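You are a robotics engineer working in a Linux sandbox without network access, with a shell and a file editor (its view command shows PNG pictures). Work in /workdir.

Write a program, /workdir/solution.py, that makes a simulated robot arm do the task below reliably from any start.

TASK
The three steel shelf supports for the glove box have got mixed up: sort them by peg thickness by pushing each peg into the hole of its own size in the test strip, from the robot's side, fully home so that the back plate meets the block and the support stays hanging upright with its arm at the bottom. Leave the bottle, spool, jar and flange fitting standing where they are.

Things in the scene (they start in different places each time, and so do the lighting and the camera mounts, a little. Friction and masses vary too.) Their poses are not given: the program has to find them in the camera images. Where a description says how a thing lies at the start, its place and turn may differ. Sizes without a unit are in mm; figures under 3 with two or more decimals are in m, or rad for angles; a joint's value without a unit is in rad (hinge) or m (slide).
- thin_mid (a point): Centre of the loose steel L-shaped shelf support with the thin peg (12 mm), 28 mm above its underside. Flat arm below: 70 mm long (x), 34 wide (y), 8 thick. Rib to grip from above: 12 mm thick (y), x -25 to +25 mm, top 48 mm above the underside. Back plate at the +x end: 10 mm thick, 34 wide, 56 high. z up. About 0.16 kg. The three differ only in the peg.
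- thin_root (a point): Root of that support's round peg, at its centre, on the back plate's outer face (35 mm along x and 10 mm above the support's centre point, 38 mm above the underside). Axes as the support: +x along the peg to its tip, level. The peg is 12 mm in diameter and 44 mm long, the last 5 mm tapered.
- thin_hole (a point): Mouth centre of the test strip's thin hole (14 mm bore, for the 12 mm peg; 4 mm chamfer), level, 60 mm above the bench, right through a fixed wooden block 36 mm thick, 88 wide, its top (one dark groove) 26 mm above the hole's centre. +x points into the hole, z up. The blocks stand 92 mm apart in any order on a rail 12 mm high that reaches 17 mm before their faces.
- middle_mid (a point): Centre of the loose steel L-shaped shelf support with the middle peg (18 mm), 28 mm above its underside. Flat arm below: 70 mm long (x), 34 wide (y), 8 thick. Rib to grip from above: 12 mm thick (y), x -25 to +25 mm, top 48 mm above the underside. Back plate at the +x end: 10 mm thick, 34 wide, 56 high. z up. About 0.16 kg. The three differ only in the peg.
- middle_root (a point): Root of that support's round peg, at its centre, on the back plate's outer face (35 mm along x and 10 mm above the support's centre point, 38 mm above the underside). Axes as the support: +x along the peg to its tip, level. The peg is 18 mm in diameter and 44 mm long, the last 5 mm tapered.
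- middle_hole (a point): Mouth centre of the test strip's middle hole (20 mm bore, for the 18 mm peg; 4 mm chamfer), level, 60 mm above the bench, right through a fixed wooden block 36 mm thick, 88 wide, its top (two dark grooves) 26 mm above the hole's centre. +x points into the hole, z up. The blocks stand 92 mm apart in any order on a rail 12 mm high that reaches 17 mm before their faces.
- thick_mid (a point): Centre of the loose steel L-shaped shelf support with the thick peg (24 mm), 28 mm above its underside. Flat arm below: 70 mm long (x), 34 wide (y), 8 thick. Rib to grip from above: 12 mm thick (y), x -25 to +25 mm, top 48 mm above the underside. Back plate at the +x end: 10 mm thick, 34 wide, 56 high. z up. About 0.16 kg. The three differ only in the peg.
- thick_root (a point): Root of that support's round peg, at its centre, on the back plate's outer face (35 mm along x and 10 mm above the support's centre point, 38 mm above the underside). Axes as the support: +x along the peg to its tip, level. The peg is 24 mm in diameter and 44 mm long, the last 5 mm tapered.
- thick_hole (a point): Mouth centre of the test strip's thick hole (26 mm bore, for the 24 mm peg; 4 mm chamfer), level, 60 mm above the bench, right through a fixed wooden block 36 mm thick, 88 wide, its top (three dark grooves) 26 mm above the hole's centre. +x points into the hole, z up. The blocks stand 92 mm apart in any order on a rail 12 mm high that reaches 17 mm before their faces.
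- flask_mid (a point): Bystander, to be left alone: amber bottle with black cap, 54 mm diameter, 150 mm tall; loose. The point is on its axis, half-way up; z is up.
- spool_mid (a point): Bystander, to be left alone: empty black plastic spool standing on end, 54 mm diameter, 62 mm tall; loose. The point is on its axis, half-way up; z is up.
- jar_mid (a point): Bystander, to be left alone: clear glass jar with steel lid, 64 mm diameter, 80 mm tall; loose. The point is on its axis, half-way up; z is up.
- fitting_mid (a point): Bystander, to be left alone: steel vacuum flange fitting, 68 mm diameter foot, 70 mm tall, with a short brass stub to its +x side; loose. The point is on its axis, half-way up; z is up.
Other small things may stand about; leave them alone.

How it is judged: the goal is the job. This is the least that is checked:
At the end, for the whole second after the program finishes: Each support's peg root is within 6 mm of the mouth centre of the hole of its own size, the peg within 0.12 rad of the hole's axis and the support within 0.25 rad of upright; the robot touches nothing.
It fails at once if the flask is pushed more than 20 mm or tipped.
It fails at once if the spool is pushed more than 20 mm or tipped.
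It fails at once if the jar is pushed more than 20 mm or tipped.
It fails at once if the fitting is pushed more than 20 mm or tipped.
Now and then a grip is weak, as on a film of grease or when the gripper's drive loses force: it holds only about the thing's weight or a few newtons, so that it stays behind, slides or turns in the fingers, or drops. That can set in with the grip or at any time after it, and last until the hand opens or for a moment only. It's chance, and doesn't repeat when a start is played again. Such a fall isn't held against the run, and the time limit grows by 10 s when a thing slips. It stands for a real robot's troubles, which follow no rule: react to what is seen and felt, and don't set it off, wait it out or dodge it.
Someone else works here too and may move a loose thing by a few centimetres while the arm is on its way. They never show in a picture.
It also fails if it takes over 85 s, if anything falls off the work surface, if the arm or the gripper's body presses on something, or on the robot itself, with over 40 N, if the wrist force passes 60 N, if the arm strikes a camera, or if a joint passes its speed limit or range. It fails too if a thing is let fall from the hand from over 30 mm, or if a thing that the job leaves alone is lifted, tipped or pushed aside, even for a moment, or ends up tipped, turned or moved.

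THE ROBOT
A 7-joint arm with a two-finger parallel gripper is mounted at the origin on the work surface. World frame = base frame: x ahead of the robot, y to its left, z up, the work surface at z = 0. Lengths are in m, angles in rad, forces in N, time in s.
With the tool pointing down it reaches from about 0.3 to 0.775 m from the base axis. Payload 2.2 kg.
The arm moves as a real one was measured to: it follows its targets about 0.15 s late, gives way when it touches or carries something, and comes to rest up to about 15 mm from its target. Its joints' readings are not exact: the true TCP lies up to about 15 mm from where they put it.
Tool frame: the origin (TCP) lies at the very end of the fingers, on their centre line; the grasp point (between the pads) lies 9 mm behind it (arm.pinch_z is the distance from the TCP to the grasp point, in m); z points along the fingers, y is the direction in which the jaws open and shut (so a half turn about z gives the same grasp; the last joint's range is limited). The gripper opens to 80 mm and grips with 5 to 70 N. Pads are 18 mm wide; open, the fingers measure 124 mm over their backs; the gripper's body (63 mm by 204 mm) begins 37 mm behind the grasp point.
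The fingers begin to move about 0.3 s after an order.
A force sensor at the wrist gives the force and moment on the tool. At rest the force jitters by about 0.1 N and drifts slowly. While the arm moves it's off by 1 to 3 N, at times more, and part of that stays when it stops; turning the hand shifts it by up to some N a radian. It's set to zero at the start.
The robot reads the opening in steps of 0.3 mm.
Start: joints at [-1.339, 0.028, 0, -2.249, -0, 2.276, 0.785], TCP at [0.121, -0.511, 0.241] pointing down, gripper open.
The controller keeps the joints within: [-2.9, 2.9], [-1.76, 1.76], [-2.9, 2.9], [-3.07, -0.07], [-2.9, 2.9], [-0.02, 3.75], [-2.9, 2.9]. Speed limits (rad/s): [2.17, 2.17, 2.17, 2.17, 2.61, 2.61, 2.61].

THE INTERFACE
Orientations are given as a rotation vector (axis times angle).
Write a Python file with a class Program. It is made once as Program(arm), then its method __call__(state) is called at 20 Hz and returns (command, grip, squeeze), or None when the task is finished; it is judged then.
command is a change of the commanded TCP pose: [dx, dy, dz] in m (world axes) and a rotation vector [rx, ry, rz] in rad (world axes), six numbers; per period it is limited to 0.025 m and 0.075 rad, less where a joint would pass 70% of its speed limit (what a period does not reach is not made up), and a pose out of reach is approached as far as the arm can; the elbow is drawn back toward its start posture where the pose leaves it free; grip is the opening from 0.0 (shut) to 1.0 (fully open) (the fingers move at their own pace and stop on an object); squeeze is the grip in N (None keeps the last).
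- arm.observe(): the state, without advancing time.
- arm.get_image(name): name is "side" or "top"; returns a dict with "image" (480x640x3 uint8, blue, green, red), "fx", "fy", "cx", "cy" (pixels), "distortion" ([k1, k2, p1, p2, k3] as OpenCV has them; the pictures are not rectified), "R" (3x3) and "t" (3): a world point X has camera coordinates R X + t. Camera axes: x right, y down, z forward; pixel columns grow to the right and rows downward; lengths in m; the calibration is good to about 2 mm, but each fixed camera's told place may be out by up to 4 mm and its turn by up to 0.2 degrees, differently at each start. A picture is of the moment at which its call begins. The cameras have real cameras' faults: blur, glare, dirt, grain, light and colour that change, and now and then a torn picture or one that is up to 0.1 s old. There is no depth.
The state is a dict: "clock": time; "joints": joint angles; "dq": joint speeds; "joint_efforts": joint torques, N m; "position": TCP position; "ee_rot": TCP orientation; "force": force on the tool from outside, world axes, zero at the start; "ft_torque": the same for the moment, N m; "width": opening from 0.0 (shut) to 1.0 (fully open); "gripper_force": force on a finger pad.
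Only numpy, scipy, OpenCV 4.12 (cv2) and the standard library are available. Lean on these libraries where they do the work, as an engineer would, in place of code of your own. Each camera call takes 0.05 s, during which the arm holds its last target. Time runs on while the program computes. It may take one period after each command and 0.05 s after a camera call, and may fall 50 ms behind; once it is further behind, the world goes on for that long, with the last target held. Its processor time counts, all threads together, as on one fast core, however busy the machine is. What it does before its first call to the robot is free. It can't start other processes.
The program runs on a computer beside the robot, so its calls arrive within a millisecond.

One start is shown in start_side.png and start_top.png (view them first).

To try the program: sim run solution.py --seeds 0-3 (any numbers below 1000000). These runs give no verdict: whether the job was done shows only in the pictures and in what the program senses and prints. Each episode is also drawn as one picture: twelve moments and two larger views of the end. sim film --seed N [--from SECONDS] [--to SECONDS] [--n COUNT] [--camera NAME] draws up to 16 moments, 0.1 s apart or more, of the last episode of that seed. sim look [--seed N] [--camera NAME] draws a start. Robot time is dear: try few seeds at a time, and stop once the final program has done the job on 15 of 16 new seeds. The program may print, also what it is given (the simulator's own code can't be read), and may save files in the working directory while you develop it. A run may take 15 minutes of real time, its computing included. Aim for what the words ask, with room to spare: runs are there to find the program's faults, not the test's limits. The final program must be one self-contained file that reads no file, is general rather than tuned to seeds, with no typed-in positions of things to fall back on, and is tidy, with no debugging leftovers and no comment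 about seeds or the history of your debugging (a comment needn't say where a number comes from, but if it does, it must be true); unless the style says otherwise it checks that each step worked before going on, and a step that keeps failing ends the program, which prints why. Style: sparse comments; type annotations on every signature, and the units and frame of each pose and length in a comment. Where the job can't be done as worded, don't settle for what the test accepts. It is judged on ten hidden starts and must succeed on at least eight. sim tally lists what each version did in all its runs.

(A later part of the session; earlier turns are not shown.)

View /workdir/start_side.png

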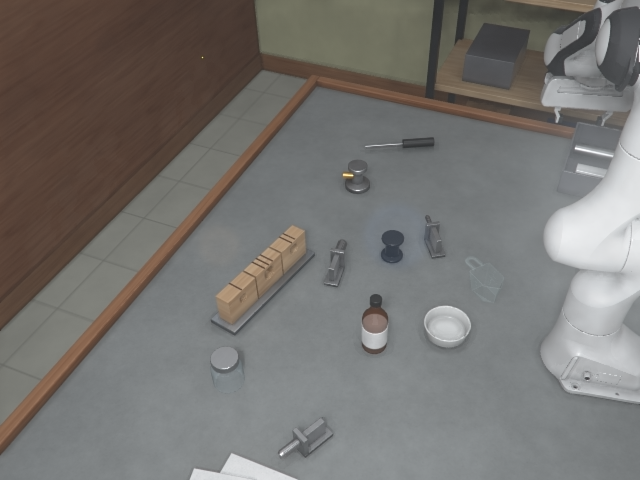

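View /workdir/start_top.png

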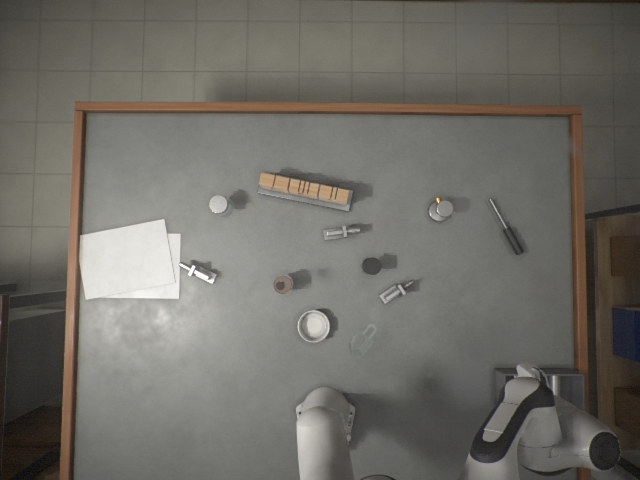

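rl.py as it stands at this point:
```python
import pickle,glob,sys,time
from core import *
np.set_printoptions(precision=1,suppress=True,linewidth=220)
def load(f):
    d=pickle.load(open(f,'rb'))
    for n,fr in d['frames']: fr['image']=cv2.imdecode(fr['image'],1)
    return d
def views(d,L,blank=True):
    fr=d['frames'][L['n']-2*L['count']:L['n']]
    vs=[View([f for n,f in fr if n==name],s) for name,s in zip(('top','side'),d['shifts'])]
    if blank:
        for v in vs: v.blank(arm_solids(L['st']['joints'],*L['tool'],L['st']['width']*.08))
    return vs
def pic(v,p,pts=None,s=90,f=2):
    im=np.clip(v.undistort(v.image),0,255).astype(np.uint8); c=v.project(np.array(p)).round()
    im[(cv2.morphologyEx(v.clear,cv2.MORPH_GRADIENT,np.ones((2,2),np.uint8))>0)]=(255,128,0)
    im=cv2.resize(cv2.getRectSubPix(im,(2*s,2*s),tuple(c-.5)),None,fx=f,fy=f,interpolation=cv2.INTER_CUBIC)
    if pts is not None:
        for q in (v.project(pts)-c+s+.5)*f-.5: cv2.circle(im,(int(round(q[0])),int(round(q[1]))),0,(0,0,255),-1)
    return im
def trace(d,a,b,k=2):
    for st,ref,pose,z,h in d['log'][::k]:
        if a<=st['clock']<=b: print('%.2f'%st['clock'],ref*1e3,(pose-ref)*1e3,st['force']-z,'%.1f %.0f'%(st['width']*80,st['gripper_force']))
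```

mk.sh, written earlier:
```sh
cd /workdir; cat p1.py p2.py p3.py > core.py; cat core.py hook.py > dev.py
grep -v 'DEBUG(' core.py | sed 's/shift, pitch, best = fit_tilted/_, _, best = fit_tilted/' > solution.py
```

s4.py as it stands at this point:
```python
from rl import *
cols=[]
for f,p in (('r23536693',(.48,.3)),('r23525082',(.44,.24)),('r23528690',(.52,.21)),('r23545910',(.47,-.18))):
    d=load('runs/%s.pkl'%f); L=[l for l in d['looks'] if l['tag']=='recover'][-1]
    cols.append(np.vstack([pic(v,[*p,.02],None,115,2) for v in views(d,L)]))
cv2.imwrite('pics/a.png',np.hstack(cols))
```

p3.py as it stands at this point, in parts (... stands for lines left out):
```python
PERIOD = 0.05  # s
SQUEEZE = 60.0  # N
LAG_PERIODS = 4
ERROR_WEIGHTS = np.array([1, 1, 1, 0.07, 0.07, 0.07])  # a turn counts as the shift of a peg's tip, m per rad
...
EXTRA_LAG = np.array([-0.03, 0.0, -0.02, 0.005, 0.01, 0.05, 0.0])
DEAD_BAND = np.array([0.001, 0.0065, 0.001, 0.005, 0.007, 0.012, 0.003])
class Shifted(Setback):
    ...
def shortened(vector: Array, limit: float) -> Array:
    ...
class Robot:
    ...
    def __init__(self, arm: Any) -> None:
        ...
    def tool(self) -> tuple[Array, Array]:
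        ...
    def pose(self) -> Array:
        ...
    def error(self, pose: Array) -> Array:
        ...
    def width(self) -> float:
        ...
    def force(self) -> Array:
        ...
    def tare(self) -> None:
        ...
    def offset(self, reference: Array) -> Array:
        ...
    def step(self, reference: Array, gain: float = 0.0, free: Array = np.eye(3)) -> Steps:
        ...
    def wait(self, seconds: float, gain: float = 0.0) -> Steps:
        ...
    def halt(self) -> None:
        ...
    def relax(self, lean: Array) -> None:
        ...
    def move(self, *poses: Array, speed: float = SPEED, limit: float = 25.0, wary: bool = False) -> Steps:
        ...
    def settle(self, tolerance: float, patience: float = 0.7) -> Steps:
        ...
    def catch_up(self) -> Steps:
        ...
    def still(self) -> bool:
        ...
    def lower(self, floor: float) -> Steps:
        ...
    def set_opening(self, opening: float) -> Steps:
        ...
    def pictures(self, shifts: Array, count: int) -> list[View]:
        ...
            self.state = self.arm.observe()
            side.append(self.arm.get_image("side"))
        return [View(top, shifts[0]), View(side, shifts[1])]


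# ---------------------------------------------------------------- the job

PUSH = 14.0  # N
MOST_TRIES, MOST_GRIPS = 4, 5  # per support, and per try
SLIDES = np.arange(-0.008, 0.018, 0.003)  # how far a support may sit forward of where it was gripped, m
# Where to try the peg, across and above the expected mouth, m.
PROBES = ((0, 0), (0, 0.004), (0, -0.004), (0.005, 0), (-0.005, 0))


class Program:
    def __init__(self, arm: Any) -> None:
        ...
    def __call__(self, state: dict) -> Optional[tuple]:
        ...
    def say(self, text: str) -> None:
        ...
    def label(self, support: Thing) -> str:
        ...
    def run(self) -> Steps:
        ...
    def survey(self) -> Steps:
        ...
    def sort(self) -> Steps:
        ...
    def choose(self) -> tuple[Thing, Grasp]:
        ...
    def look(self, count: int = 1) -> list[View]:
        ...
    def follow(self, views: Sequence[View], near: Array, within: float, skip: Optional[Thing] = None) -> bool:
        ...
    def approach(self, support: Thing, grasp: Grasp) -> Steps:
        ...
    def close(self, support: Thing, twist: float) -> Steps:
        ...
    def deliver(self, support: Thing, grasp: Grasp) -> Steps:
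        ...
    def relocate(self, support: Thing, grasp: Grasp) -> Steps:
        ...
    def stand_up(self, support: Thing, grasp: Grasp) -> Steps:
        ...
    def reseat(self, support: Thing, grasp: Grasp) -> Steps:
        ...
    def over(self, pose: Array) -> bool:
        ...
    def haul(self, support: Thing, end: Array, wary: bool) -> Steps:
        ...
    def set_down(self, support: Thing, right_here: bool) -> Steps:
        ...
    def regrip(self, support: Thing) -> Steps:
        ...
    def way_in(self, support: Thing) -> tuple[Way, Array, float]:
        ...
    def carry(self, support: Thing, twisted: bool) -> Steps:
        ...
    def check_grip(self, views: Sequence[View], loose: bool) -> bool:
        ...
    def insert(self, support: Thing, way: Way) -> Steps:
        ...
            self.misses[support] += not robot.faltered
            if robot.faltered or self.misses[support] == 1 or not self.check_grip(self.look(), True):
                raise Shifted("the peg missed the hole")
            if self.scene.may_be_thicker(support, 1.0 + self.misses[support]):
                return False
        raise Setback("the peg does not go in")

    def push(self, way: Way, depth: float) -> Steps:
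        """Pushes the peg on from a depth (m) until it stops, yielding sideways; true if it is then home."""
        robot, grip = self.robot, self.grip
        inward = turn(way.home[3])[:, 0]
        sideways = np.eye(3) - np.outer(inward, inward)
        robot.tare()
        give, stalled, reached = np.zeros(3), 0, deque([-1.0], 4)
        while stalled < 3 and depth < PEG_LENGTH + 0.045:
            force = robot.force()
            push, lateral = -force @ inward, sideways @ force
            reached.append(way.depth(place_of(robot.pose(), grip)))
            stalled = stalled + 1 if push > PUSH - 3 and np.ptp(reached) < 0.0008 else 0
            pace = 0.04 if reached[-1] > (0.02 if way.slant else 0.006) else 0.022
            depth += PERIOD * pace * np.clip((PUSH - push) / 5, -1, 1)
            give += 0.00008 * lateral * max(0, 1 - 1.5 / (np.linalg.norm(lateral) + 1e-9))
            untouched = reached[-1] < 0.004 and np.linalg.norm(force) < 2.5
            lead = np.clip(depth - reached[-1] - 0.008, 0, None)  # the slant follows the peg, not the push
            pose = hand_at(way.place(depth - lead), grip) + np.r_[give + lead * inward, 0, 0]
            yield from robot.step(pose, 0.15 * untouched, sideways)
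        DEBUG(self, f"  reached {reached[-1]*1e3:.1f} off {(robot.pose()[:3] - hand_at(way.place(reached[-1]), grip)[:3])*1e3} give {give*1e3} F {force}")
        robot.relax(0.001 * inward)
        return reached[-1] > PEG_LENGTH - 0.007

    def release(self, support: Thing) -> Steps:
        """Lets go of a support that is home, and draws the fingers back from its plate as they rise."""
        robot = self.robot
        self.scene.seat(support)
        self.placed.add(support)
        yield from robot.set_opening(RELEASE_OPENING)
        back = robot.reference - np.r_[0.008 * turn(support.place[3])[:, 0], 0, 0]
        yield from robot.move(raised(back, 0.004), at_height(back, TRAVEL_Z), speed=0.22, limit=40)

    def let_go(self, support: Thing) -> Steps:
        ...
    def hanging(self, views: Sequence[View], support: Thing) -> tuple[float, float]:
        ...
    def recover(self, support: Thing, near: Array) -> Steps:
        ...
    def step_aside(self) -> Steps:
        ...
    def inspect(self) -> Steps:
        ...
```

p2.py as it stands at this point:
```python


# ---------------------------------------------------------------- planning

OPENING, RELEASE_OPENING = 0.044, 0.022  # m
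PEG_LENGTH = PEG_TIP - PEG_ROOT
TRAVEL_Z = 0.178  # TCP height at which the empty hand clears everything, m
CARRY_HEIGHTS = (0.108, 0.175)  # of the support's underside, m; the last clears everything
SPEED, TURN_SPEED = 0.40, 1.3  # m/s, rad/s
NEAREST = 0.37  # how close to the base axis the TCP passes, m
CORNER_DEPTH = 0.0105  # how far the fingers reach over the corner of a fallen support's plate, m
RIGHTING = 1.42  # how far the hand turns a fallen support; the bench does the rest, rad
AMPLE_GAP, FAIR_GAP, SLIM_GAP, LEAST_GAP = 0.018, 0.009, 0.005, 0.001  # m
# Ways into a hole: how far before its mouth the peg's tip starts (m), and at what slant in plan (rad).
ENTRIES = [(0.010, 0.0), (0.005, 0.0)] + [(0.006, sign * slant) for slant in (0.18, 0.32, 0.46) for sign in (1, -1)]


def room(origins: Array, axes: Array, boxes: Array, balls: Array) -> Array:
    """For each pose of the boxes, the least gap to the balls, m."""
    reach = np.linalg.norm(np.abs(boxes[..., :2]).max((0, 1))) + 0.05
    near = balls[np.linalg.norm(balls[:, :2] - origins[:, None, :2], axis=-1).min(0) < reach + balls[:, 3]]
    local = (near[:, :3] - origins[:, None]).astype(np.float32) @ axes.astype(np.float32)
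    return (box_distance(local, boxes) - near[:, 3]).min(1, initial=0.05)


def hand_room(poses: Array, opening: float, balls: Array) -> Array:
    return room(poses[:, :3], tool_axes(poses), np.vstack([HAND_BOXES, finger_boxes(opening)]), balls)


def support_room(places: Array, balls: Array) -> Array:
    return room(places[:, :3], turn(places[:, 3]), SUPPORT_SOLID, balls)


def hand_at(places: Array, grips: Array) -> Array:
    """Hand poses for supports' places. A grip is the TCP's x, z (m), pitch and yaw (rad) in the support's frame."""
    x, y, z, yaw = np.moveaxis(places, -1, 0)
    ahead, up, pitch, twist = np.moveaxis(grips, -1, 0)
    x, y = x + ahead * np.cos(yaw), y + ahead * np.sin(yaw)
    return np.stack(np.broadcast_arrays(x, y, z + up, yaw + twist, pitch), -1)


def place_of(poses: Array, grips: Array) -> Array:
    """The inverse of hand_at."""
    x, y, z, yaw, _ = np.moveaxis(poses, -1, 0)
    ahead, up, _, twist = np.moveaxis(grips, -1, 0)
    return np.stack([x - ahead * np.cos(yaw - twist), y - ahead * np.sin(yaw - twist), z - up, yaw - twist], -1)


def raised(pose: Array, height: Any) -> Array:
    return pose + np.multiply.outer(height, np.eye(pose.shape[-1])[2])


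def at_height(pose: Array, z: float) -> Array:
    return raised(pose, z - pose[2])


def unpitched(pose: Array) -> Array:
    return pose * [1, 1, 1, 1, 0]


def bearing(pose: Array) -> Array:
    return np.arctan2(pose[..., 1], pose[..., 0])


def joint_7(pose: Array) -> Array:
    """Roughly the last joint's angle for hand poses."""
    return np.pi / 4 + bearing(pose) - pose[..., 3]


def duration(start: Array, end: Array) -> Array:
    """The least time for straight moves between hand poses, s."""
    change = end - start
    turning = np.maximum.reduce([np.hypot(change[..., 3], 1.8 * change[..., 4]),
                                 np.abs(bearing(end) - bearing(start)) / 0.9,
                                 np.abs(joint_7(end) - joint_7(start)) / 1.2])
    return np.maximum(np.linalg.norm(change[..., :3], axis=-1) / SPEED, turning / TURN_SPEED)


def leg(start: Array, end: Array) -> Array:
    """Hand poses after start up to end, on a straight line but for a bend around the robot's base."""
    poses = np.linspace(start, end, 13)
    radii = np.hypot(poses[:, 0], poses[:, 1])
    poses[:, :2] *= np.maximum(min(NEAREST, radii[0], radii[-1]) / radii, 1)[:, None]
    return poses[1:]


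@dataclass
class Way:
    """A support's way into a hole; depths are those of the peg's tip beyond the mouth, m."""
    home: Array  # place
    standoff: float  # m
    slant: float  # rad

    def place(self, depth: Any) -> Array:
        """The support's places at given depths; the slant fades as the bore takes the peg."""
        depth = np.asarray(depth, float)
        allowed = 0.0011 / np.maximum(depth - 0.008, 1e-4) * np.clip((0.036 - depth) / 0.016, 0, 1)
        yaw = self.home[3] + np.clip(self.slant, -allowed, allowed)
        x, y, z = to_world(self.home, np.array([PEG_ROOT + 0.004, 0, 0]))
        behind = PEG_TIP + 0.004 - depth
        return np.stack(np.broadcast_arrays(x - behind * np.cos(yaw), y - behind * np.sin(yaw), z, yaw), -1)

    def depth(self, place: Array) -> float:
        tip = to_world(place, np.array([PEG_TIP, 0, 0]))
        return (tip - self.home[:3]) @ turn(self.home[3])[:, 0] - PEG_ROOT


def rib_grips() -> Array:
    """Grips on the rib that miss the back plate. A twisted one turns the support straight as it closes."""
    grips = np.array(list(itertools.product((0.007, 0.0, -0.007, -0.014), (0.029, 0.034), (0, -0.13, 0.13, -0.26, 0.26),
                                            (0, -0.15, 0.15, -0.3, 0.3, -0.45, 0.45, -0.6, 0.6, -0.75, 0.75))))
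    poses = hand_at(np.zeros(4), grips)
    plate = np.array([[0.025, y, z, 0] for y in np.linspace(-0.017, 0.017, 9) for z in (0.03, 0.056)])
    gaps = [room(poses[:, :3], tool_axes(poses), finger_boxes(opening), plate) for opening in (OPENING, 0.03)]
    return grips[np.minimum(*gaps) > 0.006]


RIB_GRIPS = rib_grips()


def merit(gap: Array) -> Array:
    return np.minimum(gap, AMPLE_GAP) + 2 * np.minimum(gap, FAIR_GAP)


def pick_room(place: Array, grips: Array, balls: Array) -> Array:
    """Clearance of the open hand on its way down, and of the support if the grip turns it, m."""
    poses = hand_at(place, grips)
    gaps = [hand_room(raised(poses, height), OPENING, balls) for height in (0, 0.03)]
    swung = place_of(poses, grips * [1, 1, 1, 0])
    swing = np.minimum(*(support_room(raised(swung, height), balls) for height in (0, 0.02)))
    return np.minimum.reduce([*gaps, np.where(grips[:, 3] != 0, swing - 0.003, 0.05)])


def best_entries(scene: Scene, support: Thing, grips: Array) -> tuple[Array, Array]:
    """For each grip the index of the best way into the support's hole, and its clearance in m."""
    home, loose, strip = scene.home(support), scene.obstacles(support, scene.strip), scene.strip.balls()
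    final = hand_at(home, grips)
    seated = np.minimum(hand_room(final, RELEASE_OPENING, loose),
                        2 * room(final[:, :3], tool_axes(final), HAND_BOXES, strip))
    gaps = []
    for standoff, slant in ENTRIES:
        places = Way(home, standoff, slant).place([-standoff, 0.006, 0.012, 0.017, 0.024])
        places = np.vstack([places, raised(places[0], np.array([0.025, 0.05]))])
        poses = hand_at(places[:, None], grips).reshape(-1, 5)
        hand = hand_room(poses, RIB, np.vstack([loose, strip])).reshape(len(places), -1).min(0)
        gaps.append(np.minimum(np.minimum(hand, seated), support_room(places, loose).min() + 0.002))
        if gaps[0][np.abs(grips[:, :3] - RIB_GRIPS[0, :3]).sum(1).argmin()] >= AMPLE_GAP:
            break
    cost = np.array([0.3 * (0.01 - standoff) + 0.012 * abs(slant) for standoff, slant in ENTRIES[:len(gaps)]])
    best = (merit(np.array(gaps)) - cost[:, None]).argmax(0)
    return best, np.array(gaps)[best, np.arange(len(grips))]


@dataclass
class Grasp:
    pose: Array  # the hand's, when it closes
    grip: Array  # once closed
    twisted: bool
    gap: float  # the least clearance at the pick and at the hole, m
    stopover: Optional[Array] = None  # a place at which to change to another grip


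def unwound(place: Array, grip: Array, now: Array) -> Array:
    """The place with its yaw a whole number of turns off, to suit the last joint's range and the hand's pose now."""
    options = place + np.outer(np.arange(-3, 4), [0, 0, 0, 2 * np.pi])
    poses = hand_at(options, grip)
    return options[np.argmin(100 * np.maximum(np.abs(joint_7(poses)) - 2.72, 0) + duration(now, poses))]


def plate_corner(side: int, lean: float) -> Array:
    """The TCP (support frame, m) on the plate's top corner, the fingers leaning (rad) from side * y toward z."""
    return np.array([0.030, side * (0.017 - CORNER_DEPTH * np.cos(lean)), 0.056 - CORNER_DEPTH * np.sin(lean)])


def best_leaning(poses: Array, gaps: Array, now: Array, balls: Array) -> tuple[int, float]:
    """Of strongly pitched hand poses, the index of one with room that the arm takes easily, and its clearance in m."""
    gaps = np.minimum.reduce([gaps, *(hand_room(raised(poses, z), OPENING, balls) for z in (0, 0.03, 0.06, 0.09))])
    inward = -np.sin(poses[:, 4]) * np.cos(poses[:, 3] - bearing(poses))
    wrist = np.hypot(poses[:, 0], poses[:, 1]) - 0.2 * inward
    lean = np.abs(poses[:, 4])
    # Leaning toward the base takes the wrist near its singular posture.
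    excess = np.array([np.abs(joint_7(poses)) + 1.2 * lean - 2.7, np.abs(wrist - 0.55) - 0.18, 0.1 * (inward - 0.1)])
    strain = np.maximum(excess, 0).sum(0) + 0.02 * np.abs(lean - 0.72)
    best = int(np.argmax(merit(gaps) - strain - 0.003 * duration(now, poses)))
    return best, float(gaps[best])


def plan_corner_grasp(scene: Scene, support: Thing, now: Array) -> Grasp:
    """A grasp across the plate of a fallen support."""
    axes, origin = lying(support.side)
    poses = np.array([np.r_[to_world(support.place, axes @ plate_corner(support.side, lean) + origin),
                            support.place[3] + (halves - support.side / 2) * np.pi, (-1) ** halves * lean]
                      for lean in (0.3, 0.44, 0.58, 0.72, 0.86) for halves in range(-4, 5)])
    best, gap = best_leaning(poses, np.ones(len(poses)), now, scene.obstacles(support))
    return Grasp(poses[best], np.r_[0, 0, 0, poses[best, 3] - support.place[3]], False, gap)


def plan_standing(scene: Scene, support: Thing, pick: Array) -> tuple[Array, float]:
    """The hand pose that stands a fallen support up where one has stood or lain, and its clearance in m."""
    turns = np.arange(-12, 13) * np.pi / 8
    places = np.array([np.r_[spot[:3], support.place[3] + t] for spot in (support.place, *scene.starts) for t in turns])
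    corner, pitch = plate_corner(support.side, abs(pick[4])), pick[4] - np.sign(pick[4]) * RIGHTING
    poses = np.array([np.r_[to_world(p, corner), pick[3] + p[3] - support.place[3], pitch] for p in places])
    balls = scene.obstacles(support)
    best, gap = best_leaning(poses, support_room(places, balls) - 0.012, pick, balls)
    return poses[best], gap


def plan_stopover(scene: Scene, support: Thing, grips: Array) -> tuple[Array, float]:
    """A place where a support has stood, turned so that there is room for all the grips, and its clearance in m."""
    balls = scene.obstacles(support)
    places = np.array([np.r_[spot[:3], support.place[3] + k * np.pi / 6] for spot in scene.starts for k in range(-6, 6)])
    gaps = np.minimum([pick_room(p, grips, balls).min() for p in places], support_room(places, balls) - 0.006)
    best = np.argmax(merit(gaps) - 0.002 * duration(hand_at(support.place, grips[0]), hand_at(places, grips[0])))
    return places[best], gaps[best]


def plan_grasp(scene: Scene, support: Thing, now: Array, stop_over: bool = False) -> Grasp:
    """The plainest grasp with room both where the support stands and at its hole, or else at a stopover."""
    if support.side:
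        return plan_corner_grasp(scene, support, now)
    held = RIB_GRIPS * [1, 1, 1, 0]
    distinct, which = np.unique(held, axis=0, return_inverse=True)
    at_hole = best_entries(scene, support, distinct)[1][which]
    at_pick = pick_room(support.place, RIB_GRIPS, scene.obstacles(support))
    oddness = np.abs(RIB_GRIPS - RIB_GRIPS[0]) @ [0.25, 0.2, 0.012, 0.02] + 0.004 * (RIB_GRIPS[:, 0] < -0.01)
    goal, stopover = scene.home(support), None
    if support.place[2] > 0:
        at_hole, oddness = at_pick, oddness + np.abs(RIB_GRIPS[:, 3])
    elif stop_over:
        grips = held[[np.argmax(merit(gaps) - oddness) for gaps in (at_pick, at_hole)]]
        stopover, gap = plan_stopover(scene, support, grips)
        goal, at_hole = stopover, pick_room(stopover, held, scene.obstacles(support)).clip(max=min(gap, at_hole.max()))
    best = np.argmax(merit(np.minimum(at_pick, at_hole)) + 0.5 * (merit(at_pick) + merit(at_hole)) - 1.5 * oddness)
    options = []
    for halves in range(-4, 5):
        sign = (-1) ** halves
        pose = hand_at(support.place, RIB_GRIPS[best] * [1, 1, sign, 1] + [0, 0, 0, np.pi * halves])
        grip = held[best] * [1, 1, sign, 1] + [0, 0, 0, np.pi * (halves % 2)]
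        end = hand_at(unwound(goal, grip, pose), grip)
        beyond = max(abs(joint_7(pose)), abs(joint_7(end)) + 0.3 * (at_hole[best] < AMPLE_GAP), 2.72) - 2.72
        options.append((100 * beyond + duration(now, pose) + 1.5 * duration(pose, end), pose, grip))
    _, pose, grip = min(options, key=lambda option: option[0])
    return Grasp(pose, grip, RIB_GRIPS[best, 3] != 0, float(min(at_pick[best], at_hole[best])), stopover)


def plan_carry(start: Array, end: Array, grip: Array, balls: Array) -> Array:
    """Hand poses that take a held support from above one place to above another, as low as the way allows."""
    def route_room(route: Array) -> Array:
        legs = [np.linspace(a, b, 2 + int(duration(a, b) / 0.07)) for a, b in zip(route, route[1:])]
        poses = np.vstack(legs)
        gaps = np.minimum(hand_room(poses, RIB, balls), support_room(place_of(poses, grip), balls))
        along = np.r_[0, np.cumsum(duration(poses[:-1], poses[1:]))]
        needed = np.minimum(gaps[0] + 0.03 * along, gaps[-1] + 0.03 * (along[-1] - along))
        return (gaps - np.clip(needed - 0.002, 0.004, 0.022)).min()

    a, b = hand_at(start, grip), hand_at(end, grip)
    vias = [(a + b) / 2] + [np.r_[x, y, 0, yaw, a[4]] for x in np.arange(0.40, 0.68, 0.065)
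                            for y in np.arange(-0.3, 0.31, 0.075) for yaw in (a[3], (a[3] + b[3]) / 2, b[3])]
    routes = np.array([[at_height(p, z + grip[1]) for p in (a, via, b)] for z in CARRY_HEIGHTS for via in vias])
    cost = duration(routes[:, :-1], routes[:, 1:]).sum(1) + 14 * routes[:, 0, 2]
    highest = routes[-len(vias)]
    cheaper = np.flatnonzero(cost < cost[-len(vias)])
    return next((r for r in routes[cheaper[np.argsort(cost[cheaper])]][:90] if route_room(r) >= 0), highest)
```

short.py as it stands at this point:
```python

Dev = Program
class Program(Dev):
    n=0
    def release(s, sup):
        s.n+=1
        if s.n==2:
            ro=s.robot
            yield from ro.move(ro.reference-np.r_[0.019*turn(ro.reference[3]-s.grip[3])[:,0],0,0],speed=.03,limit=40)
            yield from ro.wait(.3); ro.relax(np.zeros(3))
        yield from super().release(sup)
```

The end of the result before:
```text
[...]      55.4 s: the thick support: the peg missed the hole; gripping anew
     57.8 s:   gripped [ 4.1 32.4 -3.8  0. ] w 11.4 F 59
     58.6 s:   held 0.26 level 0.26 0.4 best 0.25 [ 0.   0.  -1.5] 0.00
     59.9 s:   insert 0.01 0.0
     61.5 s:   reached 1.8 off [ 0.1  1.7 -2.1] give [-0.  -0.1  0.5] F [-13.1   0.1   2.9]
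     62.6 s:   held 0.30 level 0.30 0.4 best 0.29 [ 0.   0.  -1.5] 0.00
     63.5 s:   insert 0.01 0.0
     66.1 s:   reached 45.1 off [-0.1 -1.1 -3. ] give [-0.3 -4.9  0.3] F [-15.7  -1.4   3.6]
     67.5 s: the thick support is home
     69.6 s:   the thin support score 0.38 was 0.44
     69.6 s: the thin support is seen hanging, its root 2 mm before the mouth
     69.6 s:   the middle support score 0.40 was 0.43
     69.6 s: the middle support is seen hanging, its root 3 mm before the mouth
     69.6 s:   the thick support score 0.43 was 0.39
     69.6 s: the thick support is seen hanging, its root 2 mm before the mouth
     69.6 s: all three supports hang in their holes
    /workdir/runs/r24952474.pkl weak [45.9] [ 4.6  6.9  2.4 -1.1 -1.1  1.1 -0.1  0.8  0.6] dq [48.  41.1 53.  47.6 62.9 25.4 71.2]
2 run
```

```bash
cd /workdir && cat > s9.py <<'E'
from rl import *
d=load(sys.argv[1]); cols=[]
for L in d['looks']:
    st=L['st']; vs=views(d,L,False); fr=joint_frames(st['joints']); wr=fr[6,:3,3], fr[6,:3,:3]@turn(-st['joints'][6])
    cal=Calibration(); cal.estimate=L['est']; txt=''; col=[]
    tool=st['position'],Rotation.from_rotvec(st['ee_rot']).as_matrix()
    for i,v,model,(o,ax) in ((0,vs[0],cap_model,wr),(1,vs[1],cap_model,wr),(1,vs[1],partial(hand_model,opening=st['width']*.08),tool)):
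        e=v.edges(model,o,ax); p=o+ax@e[0].mean(0); sw=cal.sideways(v,p); ex=sw@(cal.arm_rows(fr,p)+cal.camera_rows(i,v,p))@cal.estimate
        s,sc=climb(lambda s: mean_agreement([v],[e],o+s@sw,ax),ex,[.0015,.0015],3,7)
        txt+=' | %s %.2f'%((s-ex)*1e3,sc); col.append(pic(v,p,e[0]@ax.T+o+ex@sw,60,2))
    print('%.1f %s dq %.2f rows %d'%(st['clock'],L['tag'],np.abs(st['dq']).max(),L['rows']),txt,(L['tool'][0]-st['position'])*1e3); cols.append(np.vstack(col))
cv2.imwrite('pics/a.png',np.hstack(cols[:8]))
E
python3 s9.py runs/r24952474.pkl
```

View /workdir/pics/a.png

```text
4.6 pick dq 0.45 rows 2  | [ 2.6 -0.4] 0.67 | [ 0.4 -1.5] 0.72 | [ 1.1 -3.8] 0.36 [0. 0. 0.]
6.2 pick dq 0.36 rows 2  | [2.6 0.4] 0.72 | [ 0.4 -2.3] 0.72 | [ 1.1 -5.6] 0.40 [0. 0. 0.]
9.5 pick dq 0.08 rows 5  | [ 1.1 -1.1] 0.69 | [-0.4  0. ] 0.72 | [-0.8 -1.1] 0.37 [-2.   2.8 -2.3]
10.7 pick dq 0.14 rows 8  | [-0.4 -0.8] 0.72 | [-0.4  0.4] 0.74 | [-0.4 -1.1] 0.47 [-2.5  2.4 -2.5]
16.7 held dq 0.12 rows 11  | [0.7 0.8] 0.76 | [ 0.7 -1.1] 0.73 | [-2.6  0.4] 0.35 [-1.1  5.7 -4.2]
25.0 pick dq 0.07 rows 13  | [0.4 1.1] 0.78 | [0.4 0. ] 0.73 | [7.5 6. ] 0.28 [-1.6  4.1 -3.5]
26.1 pick dq 0.06 rows 15  | [-0.7 -0.4] 0.78 | [ 0.  -0.4] 0.74 | [-0.4  1.1] 0.24 [-2.2  4.  -3.4]
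32.8 held dq 0.12 rows 18  | [0.4 1.1] 0.74 | [ 0.4 -0.4] 0.74 | [-8.2 11.6] 0.54 [-1.4  5.4 -4.2]
42.3 pick dq 0.09 rows 21  | [-0.8 -0.7] 0.76 | [ 0.4 -0.7] 0.65 | [0.  1.9] 0.43 [ 0.6  4.4 -3.3]
43.5 pick dq 0.08 rows 24  | [0.4 0. ] 0.79 | [ 0.4 -0.4] 0.57 | [0.  1.5] 0.37 [ 0.4  4.7 -3.1]
51.0 held dq 0.05 rows 26  | [0. 0.] 0.79 | [-0.4 -0.7] 0.67 | [-0.7 -1.1] 0.21 [-1.3  4.8 -4.5]
58.6 held dq 0.04 rows 28  | [-0.4  0. ] 0.79 | [ 0.  -0.4] 0.76 | [-0.7 -1.5] 0.27 [-2.   4.7 -4.7]
62.6 held dq 0.07 rows 30  | [0.  0.4] 0.79 | [-0.4 -0.7] 0.76 | [-0.7 -1.1] 0.29 [-2.   4.7 -4.8]
69.6 inspect dq 0.02 rows 33  | [-0.8  0. ] 0.78 | [-0.4  0. ] 0.68 | [0.4 0. ] 0.33 [ 1.9  3.5 -3.4]
```

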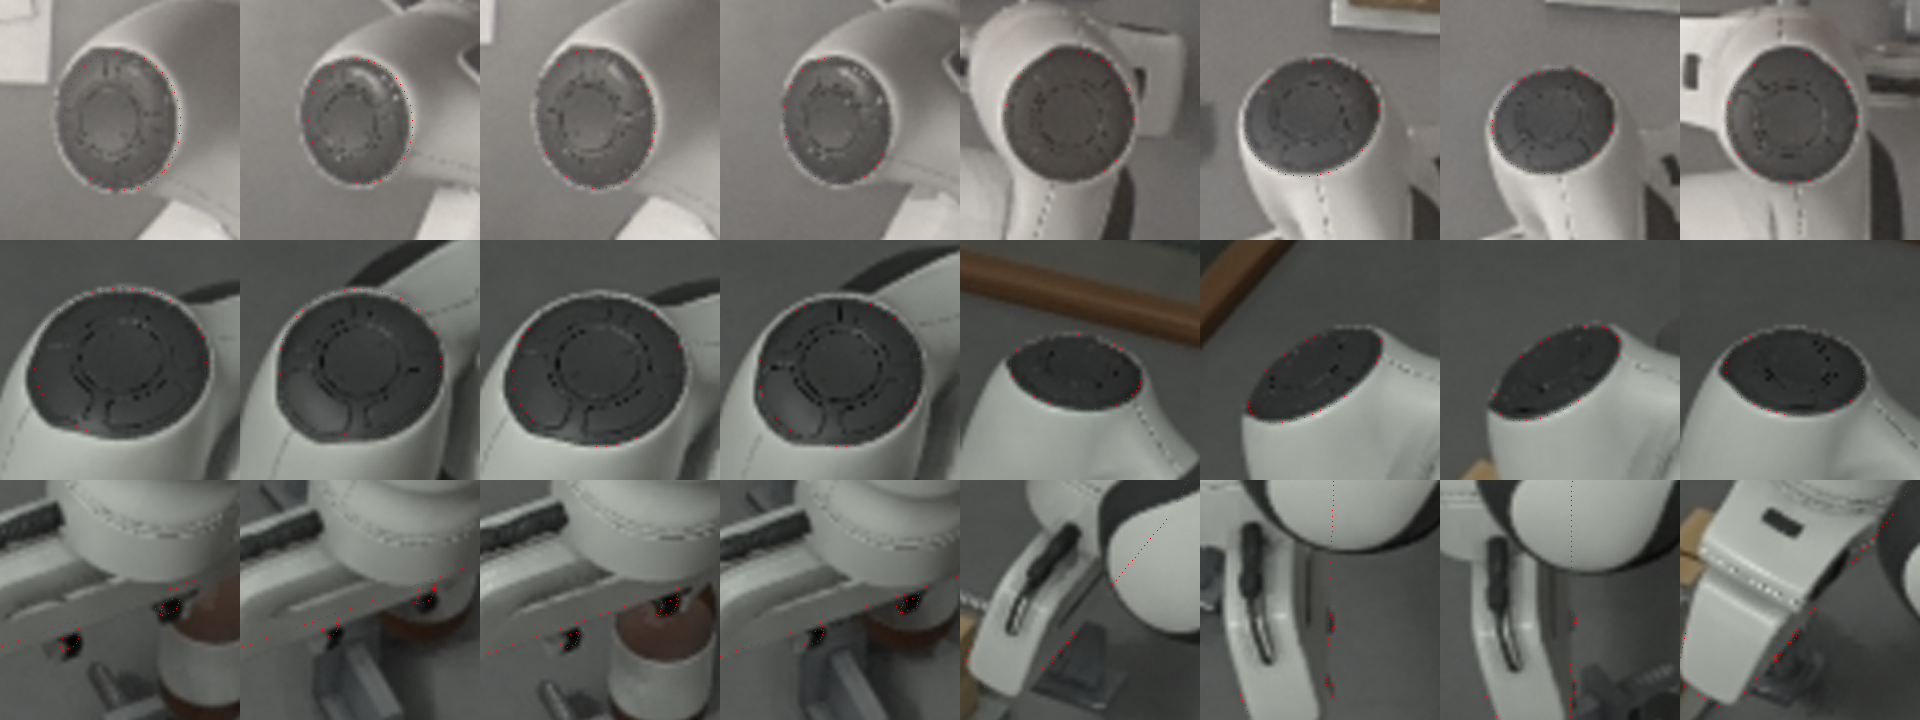

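```bash
cd /workdir && cp core.py core_old.py && python3 - <<'E'
def sub(f,*pairs):
    s=open(f).read()
    for a,b in pairs:
        assert s.count(a)==1,(a,s.count(a)); s=s.replace(a,b)
    open(f,'w').write(s)
sub('p3.py',
("        while stalled < 3 and depth < PEG_LENGTH + 0.045:","        while stalled < (3 if reached[-1] > 0.03 else 14) and depth < PEG_LENGTH + 0.045:"),
("            give += 0.00008 * lateral * max(0, 1 - 1.5 / (np.linalg.norm(lateral) + 1e-9))\n",
 "            gain, dead = (0.0002, 0.6) if push > 4 and reached[-1] < 0.012 else (0.00008, 1.5)  # m/N, N\n            give += gain * (lateral - shortened(lateral, dead))\n"),
("np.r_[give + lead * inward, 0, 0]","np.r_[give + lead * (inward + [0, 0, SAG]), 0, 0]"),
("PUSH = 14.0  # N\n","PUSH = 14.0  # N\nSAG = 0.3  # how far the hand sinks for each m that it is held back when pushing, m\n"),
)
sub('p2.py',("    places = np.array([np.r_[spot[:3], support.place[3] + k * np.pi / 6] for spot in scene.starts for k in range(-6, 6)])","    yaws = support.place[3] + np.arange(-6, 6) * np.pi / 6\n    places = np.array([np.r_[spot[:3], yaw] for spot in scene.starts for yaw in yaws])"))
s=open('core_old.py').read()
old=s[s.index('    def push(self'):s.index('    def release(self')].replace('def push(','def oldpush(')
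open('capt.py','w').write('''

Dev = Program
class Program(Dev):
    def choose(s):
        sup=[t for t in s.scene.supports if s.scene.size(t)==(2 if s.scene.strip.place[0]>.7 else 0)][0]
        return sup, plan_grasp(s.scene,sup,s.robot.reference)
    def insert(s, support, way):
        robot=s.robot
        for probe in ((0,-.003),(0,-.005),(.005,0),(-.005,0),(0,.004),(0,.007),(.003,-.003)):
          for name,f in (('old',s.oldpush),('new',super(Dev,s).push)):
            probing = Way(np.r_[to_world(way.home, np.array([0, *probe])), way.home[3]], way.standoff, way.slant)
            yield from robot.move(hand_at(probing.place(-way.standoff), s.grip), speed=0.05)
            yield from robot.settle(0.002, 0.6)
            s.say(f'{name} {probe} {robot.faltered}')
            yield from f(probing, -way.standoff)
            depths = np.linspace(way.depth(place_of(robot.pose(), s.grip)), -way.standoff, 5)
            yield from robot.move(*hand_at(way.place(depths), s.grip), speed=0.07, limit=40)
        s.steps=iter(()); yield from robot.wait(1)
'''+old)
E
sh mk.sh; cat dev.py capt.py > devcapt.py; mv runs/*.pkl old/; sim run devcapt.py --seeds 108,12 | grep -v drawn
```

```text
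seed 108: ran (70.04 s, 0.84 s of it while the program computed)
  peaks (forces smoothed over 0.04 s; joint_speed as a share of its limit): {'wrist_N': 19.22, 'joint_speed': 0.5}; upsets: ['thin_support was moved 27 mm at 11.3 s']
  printed:
      0.2 s: strip [708.1 -27.5   0.  -60.5] holes (0, 1, 2) margin 3.7 0:[ 417.   222.     0.  5558.7] 1:[ 490.    49.     0.  4138.8] 2:[ 374.  -228.5    0.   422.7]
      0.2 s: pick 2 gap 19 grip [ 7. 34.  0.  0.] twist 0.00
      6.9 s:   gripped [ 7.1 32.2  5.7  0. ] w 11.4 F 60
     10.0 s:   held 0.35 level 0.35 -0.8 best 0.35 [ 0.  0. -3.] 0.00
     11.7 s: old (0, -0.003) False
     13.3 s:   reached 2.6 off [-0.1 -0.9 -3. ] give [-0.  -0.   0.3] F [-12.8   0.7   2.7]
     14.8 s: new (0, -0.003) False
     17.3 s:   reached 46.0 off [-0.2 -2.4  5. ] give [-0.  -0.3  5.8] F [-14.2   0.9   4.8]
     19.5 s: old (0, -0.005) False
     22.0 s:   reached 45.9 off [-0.1 -1.9  6.8] give [-0.1 -1.3  8. ] F [-15.1  -0.2   6.5]
     24.2 s: new (0, -0.005) False
     26.7 s:   reached 45.9 off [-0.1 -1.7  7.1] give [-0.1 -1.1  7.1] F [-14.2  -0.    5.2]
     28.9 s: old (0.005, 0) False
     30.4 s:   reached 2.6 off [-0.  -0.5 -2.2] give [-0.  -0.1  0.6] F [-13.    0.3   3.2]
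     31.9 s: new (0.005, 0) False
     34.0 s:   reached 2.8 off [-0.1 -0.9  0.1] give [-0.  -0.5  2. ] F [-14.5   0.6  -0. ]
     35.4 s: old (-0.005, 0) False
     37.8 s:   reached 46.0 off [0.1 2.2 1.8] give [0.1 1.4 3.5] F [-14.4   2.3   5.9]
     40.0 s: new (-0.005, 0) False
     42.4 s:   reached 46.0 off [0.1 2.  2.1] give [0.1 1.5 3. ] F [-14.1   2.6   4.8]
     44.6 s: old (0, 0.004) False
     47.0 s:   reached 45.9 off [-0.1 -1.6 -1.8] give [-0.  -0.4  1.2] F [-15.4  -0.6   4.4]
     49.2 s: new (0, 0.004) False
     51.6 s:   reached 45.9 off [-0.2 -1.6 -1.3] give [-0.  -0.3  0.9] F [-15.2  -0.1   3.1]
     53.8 s: old (0, 0.007) False
     56.3 s:   reached 45.9 off [-0.1 -1.6 -4.3] give [-0.  -0.4  0. ] F [-16.2  -0.2   3.3]
     58.5 s: new (0, 0.007) False
     61.0 s:   reached 45.8 off [-0.2 -1.7 -4. ] give [-0.  -0.5 -0.5] F [-15.   -0.4   1.6]
     63.2 s: old (0.003, -0.003) False
     64.7 s:   reached 2.6 off [-0.1 -1.2 -0.8] give [-0.  -0.   0.4] F [-12.8   0.5   2.9]
     66.0 s: new (0.003, -0.003) False
     68.1 s:   reached 2.9 off [-0.1 -1.2  2.2] give [-0.  -0.4  2.5] F [-14.1   0.4  -0.4]
    /workdir/runs/r25104330.pkl weak [] [ 3.   5.4  2.9 -3.1 -0.6  1.1  0.1  1.3  1. ] dq [25.5 31.4 15.3 42.5  6.4 23.2 50.3]
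seed 12: ran (70.78 s, 2.38 s of it while the program computed)
  peaks (forces smoothed over 0.04 s; joint_speed as a share of its limit): {'wrist_N': 17.34, 'joint_speed': 0.52}
  printed:
      0.2 s: strip [ 676.9   58.7    0.  -127. ] holes (0, 2, 1) margin 3.5 0:[ 478.5 -291.5    0.   361.8] 1:[ 477.   292.     0.  5416.9] 2:[ 455.    24.5    0.  6112.3]
      0.2 s: pick 0 gap 21 grip [ 7. 29.  0.  0.] twist 0.00
      8.4 s:   gripped [ 6.6 28.9  7.3  0. ] w 11.4 F 60
      8.4 s: the thin support: the grip has weakened; gripping anew
     10.1 s:   gripped [ 6.6 28.7  6.6  0. ] w 11.4 F 60
     12.9 s:   held 0.38 level 0.38 2.8 best 0.36 [3. 0. 0.] 0.10
     15.0 s: old (0, -0.003) False
     17.4 s:   reached 44.1 off [-0.4 -2.7  1.5] give [-0.  -0.2  3.6] F [-14.3   2.    5.4]
     19.6 s: new (0, -0.003) False
     22.1 s:   reached 43.9 off [-0.4 -2.7  2.3] give [-0.1 -1.1  3. ] F [-15.    0.8   3.5]
     24.3 s: old (0, -0.005) False
     26.9 s:   reached 44.0 off [-0.4 -2.7  3.7] give [-0.2 -1.5  5.6] F [-15.    0.9   5.9]
     29.1 s: new (0, -0.005) False
     31.6 s:   reached 44.0 off [-0.4 -2.6  4.1] give [-0.2 -1.5  4. ] F [-15.4   0.4   4.5]
     33.8 s: old (0.005, 0) False
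     35.4 s:   reached 0.4 off [-0.1 -0.4 -2.3] give [-0.  -0.1  0.5] F [-12.9   1.    3.3]
     36.8 s: new (0.005, 0) False
     38.9 s:   reached 0.4 off [-0.  -0.1  1.7] give [-0.1 -0.4  2.3] F [-15.8   1.8   0.3]
     40.3 s: old (-0.005, 0) False
     42.8 s:   reached 43.9 off [ 0.1  1.2 -1. ] give [0.1 0.9 1.8] F [-15.    3.9   5.3]
     45.0 s: new (-0.005, 0) False
     47.5 s:   reached 43.8 off [ 0.1  1.  -0.3] give [0.1 0.9 1.3] F [-14.7   3.4   2.6]
     49.5 s: old (0, 0.004) False
     52.1 s:   reached 43.9 off [-0.3 -2.3 -4.4] give [-0.1 -0.8  0.1] F [-15.4   0.7   3.5]
     54.1 s: new (0, 0.004) False
     56.2 s:   reached 1.3 off [-0.  -0.3  0.9] give [-0.  -0.1  2.4] F [-14.3   1.8   0.5]
     57.5 s: old (0, 0.007) False
     59.0 s:   reached 0.5 off [ 0.   0.1 -1.5] give [0.  0.  0.6] F [-12.8   1.7   3.4]
     60.2 s: new (0, 0.007) False
     62.3 s:   reached 0.4 off [-0.  -0.2  1.2] give [-0.1 -0.5  2.4] F [-14.2   1.6   0.3]
     63.8 s: old (0.003, -0.003) False
     65.4 s:   reached 0.3 off [ 0.   0.3 -0.1] give [-0.  -0.   0.5] F [-13.1   1.8   3.3]
     66.7 s: new (0.003, -0.003) False
     68.9 s:   reached 0.6 off [-0.1 -0.5  3.3] give [-0.  -0.2  2.8] F [-15.5   1.7   0.1]
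    /workdir/runs/r25113029.pkl weak [] [ 3.2  4.1  3.2 -4.  -0.2  0.1  0.   2.   1.5] dq [30.3 22.8 14.2 17.2  7.2 19.2 52.1]
2 run
```

```bash
cd /workdir && python3 -c "
from rl import *
d=pickle.load(open('old/r24952474.pkl','rb'));trace(d,50,54.5,2);print();trace(d,59.2,61.5,3)
np.set_printoptions(precision=2)
for st,*_ in d['log'][::60]: print('%.0f'%st['clock'],st['joints'])
"
```

```text
50.00 [609.7  41.6 140.4 -16.1  -0.7] [-52.3 -45.3   5.6  91.  -26.4] [-0.8 -0.4 -2.3] 11.4 59
50.10 [623.8  58.1 140.4 -42.7  -0.7] [-42.2 -32.7   5.5  72.  -24.2] [ 0.4  0.9 -2.2] 11.4 59
50.20 [631.7  67.3 140.4 -57.5  -0.7] [-28.8 -14.7   4.3  49.7 -21.3] [ 1.9  0.8 -3.2] 11.4 59
50.30 [633.3  69.2 140.4 -60.5  -0.7] [-14.7   3.5   1.8  25.5 -17.3] [ 0.8  2.4 -2.3] 11.4 59
50.40 [633.3  69.2 140.4 -60.5  -0.7] [ -4.8  13.5  -1.2   8.4 -14. ] [ 0.9  1.5 -2.7] 11.4 59
50.50 [633.3  69.2 140.4 -60.5  -0.7] [ -0.3  15.1  -3.4   1.3 -12.1] [ 0.6  0.5 -2.6] 11.4 59
50.60 [633.3  69.2 140.4 -60.5  -0.7] [ 0.8 12.  -3.6 -3.2 -8.4] [ 0.2 -0.2 -2.6] 11.4 59
50.70 [633.3  69.2 140.4 -60.5  -0.7] [ 1.5  9.1 -2.3 -6.9 -4.6] [ 0.3 -0.7 -1.8] 11.4 59
50.80 [633.3  69.2 140.4 -60.5  -0.7] [ 1.9  7.9 -1.1 -7.9 -1.5] [ 0.5 -0.3 -2. ] 11.4 59
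50.90 [633.3  69.2 140.4 -60.5  -0.7] [ 1.9  7.5 -0.7 -7.8  0.6] [-0.2  0.1 -2.1] 11.4 59
51.00 [633.3  69.2 140.4 -60.5  -0.7] [ 1.7  5.9 -1.2 -9.1  1.9] [-0.4 -0.2 -2.4] 11.4 59
51.39 [630.7  69.3 140.4 -60.5  -0.7] [  4.4   4.2  -1.4 -10.8   1.7] [-0.3 -0.  -2.2] 11.4 59
51.49 [628.1  69.5 140.4 -60.5  -0.7] [  7.    4.   -1.2 -10.8   1.3] [ 0.1 -0.1 -2.4] 11.4 59
51.59 [628.1  69.5 140.4 -60.5  -0.7] [  7.4   4.2   0.  -10.2  -0.6] [-0.2  0.1  0.1] 11.4 59
51.69 [628.1  69.5 138.2 -60.5  -0.7] [ 7.6  5.2  3.3 -8.4 -2.5] [-0.2 -0.   0.3] 11.4 59
51.79 [628.1  69.5 133.2 -60.5  -0.7] [ 6.6  5.5  7.5 -7.3 -0.7] [0.8 0.3 1.2] 11.4 59
51.89 [628.1  69.5 125.3 -60.5  -0.7] [ 2.2  3.9 10.9 -8.2  9.3] [-0.2  0.2  0.4] 11.4 59
51.99 [628.1  69.5 114.6 -60.5  -0.7] [ -2.2   1.5  16.8 -10.4  19.8] [-0.4 -0.6  0.2] 11.4 59
52.09 [628.1  69.5 103.1 -60.5  -0.7] [ -4.   -0.2  22.8 -12.5  21.6] [ 0.6 -0.1  1.1] 11.4 59
52.19 [628.1  69.5  91.7 -60.5  -0.7] [ -4.   -0.8  26.2 -13.6  16.9] [0.6 0.1 0.6] 11.4 59
52.29 [628.1  69.5  80.2 -60.5  -0.7] [ -3.9  -0.8  26.2 -13.4  12.6] [-0.6 -0.6  0.5] 11.4 59
52.39 [628.1  69.5  69.4 -60.5  -0.7] [ -3.4  -0.6  23.8 -10.9   8.8] [-0.5 -0.8  0.2] 11.4 59
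52.49 [628.1  69.5  61.6 -60.5  -0.7] [-2.9 -0.5 18.8 -7.7  3.8] [-0.1  0.3  0.3] 11.4 59
52.59 [628.1  69.5  56.5 -60.5  -0.7] [-2.2 -0.5 13.3 -4.6 -2.4] [-0.2 -0.5 -0.8] 11.4 59
52.69 [628.1  69.5  54.4 -60.5  -0.7] [-1.9 -0.7  7.9 -1.9 -4.7] [-0.7 -0.3 -0.2] 11.4 59
52.79 [628.1  69.5  54.4 -60.5  -0.7] [-1.3 -0.6  3.1  0.2 -4.5] [ 0.1 -0.3 -0.1] 11.4 59
52.89 [628.1  69.5  54.4 -60.5  -0.7] [-0.4 -0.5  1.   1.5 -3.8] [-0.4 -0.4 -0.2] 11.4 59
52.99 [630.3  69.4  54.4 -60.5  -0.7] [-1.8 -0.1  0.9  2.1 -4.8] [-0.1  0.3  0.2] 11.4 59
53.09 [632.5  69.2  54.4 -60.5  -0.7] [-3.8  0.1  0.9  1.9 -5. ] [0.4 0.2 0.8] 11.4 59
53.19 [634.7  69.1  54.4 -60.5  -0.7] [-6.3  0.2 -0.6  1.1 -3. ] [-0.3  0.2  0. ] 11.4 59
53.29 [636.9  69.   54.4 -60.5  -0.7] [-6.9  0.7 -1.8  0.2 -3.7] [-0.1  0.   0. ] 11.4 59
53.39 [639.1  68.8  54.4 -60.5  -0.7] [-6.3  1.2 -2.  -1.5 -6.8] [ 0.1 -0.2 -0.5] 11.4 59
53.49 [641.2  68.7  54.4 -60.5  -0.7] [-5.8  1.6 -1.7 -3.4 -7.7] [ 0.2 -0.1  0.4] 11.4 59
53.59 [643.4  68.6  54.4 -60.5  -0.7] [-5.7  1.7 -1.2 -5.3 -6.4] [-0.4  0.1  0.3] 11.4 59
53.69 [645.6  68.4  54.4 -60.5  -0.7] [-6.9  1.7 -0.9 -6.9 -0.8] [-2.4  0.1  0.9] 11.4 59
53.79 [647.8  68.3  54.4 -60.5  -0.7] [-9.   1.8 -0.9 -7.8  6. ] [-3.9 -0.1  1.3] 11.4 59
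53.89 [650.   68.2  54.4 -60.5  -0.7] [-11.2   2.   -0.9  -8.8  11.6] [-5.5 -0.   1.5] 11.4 59
53.99 [652.2  68.   54.4 -60.5  -0.7] [-13.4   2.4  -1.1  -9.7  16.7] [-6.9 -0.1  1.7] 11.4 59
54.09 [654.4  67.9  54.5 -60.5  -0.7] [-15.5   2.8  -1.5 -10.5  21.7] [-8.4  0.2  2. ] 11.4 59
54.19 [656.3  67.7  54.6 -60.5  -0.7] [-17.4   3.2  -2.  -11.2  26.7] [-10.1   0.2   2. ] 11.4 59
54.29 [657.6  67.6  54.7 -60.5  -0.7] [-18.6   3.6  -2.4 -11.9  31.8] [-11.6  -0.1   2.5] 11.4 59
54.39 [658.3  67.5  54.9 -60.5  -0.7] [-19.3   3.9  -2.8 -12.6  36.3] [-12.5   0.2   2.6] 11.4 59
54.49 [639.9  71.1  52.3 -60.5  -0.7] [ -0.8   0.5  -0.4 -13.3  39.5] [-13.5  -0.1   2.6] 11.4 59

59.23 [628.9  69.5  54.4 -60.5  -3.8] [ 1.4  4.9 -1.6 -1.6  4.4] [-0.1 -0.2 -1.9] 11.4 59
59.38 [628.9  69.5  54.4 -60.5  -3.8] [ 2.6  3.   0.8 -4.6  0.8] [-0.  -0.3  0.6] 11.4 59
59.52 [628.9  69.5  54.4 -60.5  -3.8] [ 3.   0.8  1.1 -6.3  0.4] [ 0.1 -0.5  0.2] 11.4 59
59.67 [628.9  69.5  54.4 -60.5  -3.8] [ 3.   0.5  1.  -5.3  0.5] [-0.  -0.1  0.4] 11.4 59
59.83 [628.9  69.5  54.4 -60.5  -3.8] [ 2.6  0.4  0.7 -4.   1.3] [0.1 0.1 0.2] 11.4 59
59.98 [631.1  69.3  54.4 -60.5  -3.8] [-1.   0.4 -0.4 -2.   4.1] [ 0. -0. -0.] 11.4 59
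60.12 [634.4  69.1  54.4 -60.5  -3.8] [-7.1  0.4 -2.6 -1.3  9.8] [-0.1 -0.3 -0.1] 11.4 59
60.27 [637.6  68.9  54.4 -60.5  -3.8] [-10.8   0.5  -3.2  -1.2  11. ] [ 0.1 -0.1 -0.3] 11.4 59
60.42 [640.9  68.7  54.4 -60.5  -3.8] [-12.5   0.9  -1.9  -1.3   7.6] [-0.1 -0.2  0. ] 11.4 59
60.58 [644.2  68.5  54.4 -60.5  -3.8] [-12.1   1.4   0.9  -1.4   0.2] [-0.1 -0.4  0.4] 11.4 59
60.73 [647.5  68.3  54.4 -60.5  -3.8] [-11.6   2.    1.6  -1.5  -5.2] [-0.2 -0.3  0.7] 11.4 59
60.88 [650.8  68.1  54.4 -60.5  -3.8] [-10.9   2.6   0.1  -1.7  -8.6] [0.  0.3 0.2] 11.4 59
61.02 [654.1  67.9  54.4 -60.5  -3.8] [-13.5   2.7  -2.1  -2.    2.1] [-4.9  0.3  1. ] 11.4 59
61.17 [657.4  67.7  54.4 -60.5  -3.8] [-16.8   2.8  -2.4  -2.1  13.3] [-7.8 -0.   1.7] 11.4 59
61.33 [660.2  67.5  54.5 -60.5  -3.8] [-19.5   2.9  -2.2  -2.2  22.6] [-10.5   0.    2.3] 11.4 59
61.48 [661.4  67.4  54.9 -60.5  -3.8] [-20.6   3.   -2.5  -2.3  31.3] [-13.1   0.1   2.9] 11.4 59
0 [-1.34  0.03  0.   -2.25  0.    2.28  0.79]
4 [-0.83 -0.04  1.35 -2.52 -0.37  2.57  2.34]
8 [ 0.05 -0.09  0.41 -2.59 -0.1   2.55  2.07]
11 [ 0.31  0.15  0.13 -2.57 -0.73  2.74  2.63]
14 [ 0.59  0.07 -0.13 -2.59 -0.58  2.71  2.52]
18 [-0.31  0.47  0.12 -2.11 -0.03  2.84  0.66]
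21 [-0.23  0.68  0.05 -1.93 -0.01  2.89  0.66]
24 [-0.14  0.32  0.09 -2.04 -0.01  2.39  0.65]
27 [ 0.08  0.41  0.04 -2.21 -0.12  2.38  0.6 ]
30 [ 0.13  0.25  0.   -2.2  -0.17  2.25  0.37]
33 [-0.27  0.37  0.21 -2.2  -0.22  2.82 -2.16]
36 [-0.1   0.59  0.04 -2.09 -0.12  2.95 -2.22]
39 [-0.05  0.36  0.   -2.06 -0.04  2.68 -2.22]
43 [-0.3  -0.09 -0.25 -2.58 -0.03  2.5  -0.12]
46 [-0.47  0.33 -0.06 -2.56  0.1   2.89 -0.24]
49 [-0.5   0.06 -0.05 -2.58  0.03  2.66 -0.19]
52 [ 0.03  0.49  0.08 -1.9  -0.07  2.37  1.02]
55 [ 0.08  0.66  0.04 -1.83 -0.04  2.49  1.  ]
58 [ 0.1   0.68  0.01 -1.87 -0.02  2.56  1.  ]
61 [ 0.09  0.67  0.01 -1.81 -0.02  2.46  0.97]
65 [ 0.1   0.66  0.   -1.82 -0.01  2.49  0.97]
68 [ 0.1   0.55  0.   -1.65 -0.01  2.21  0.97]
```

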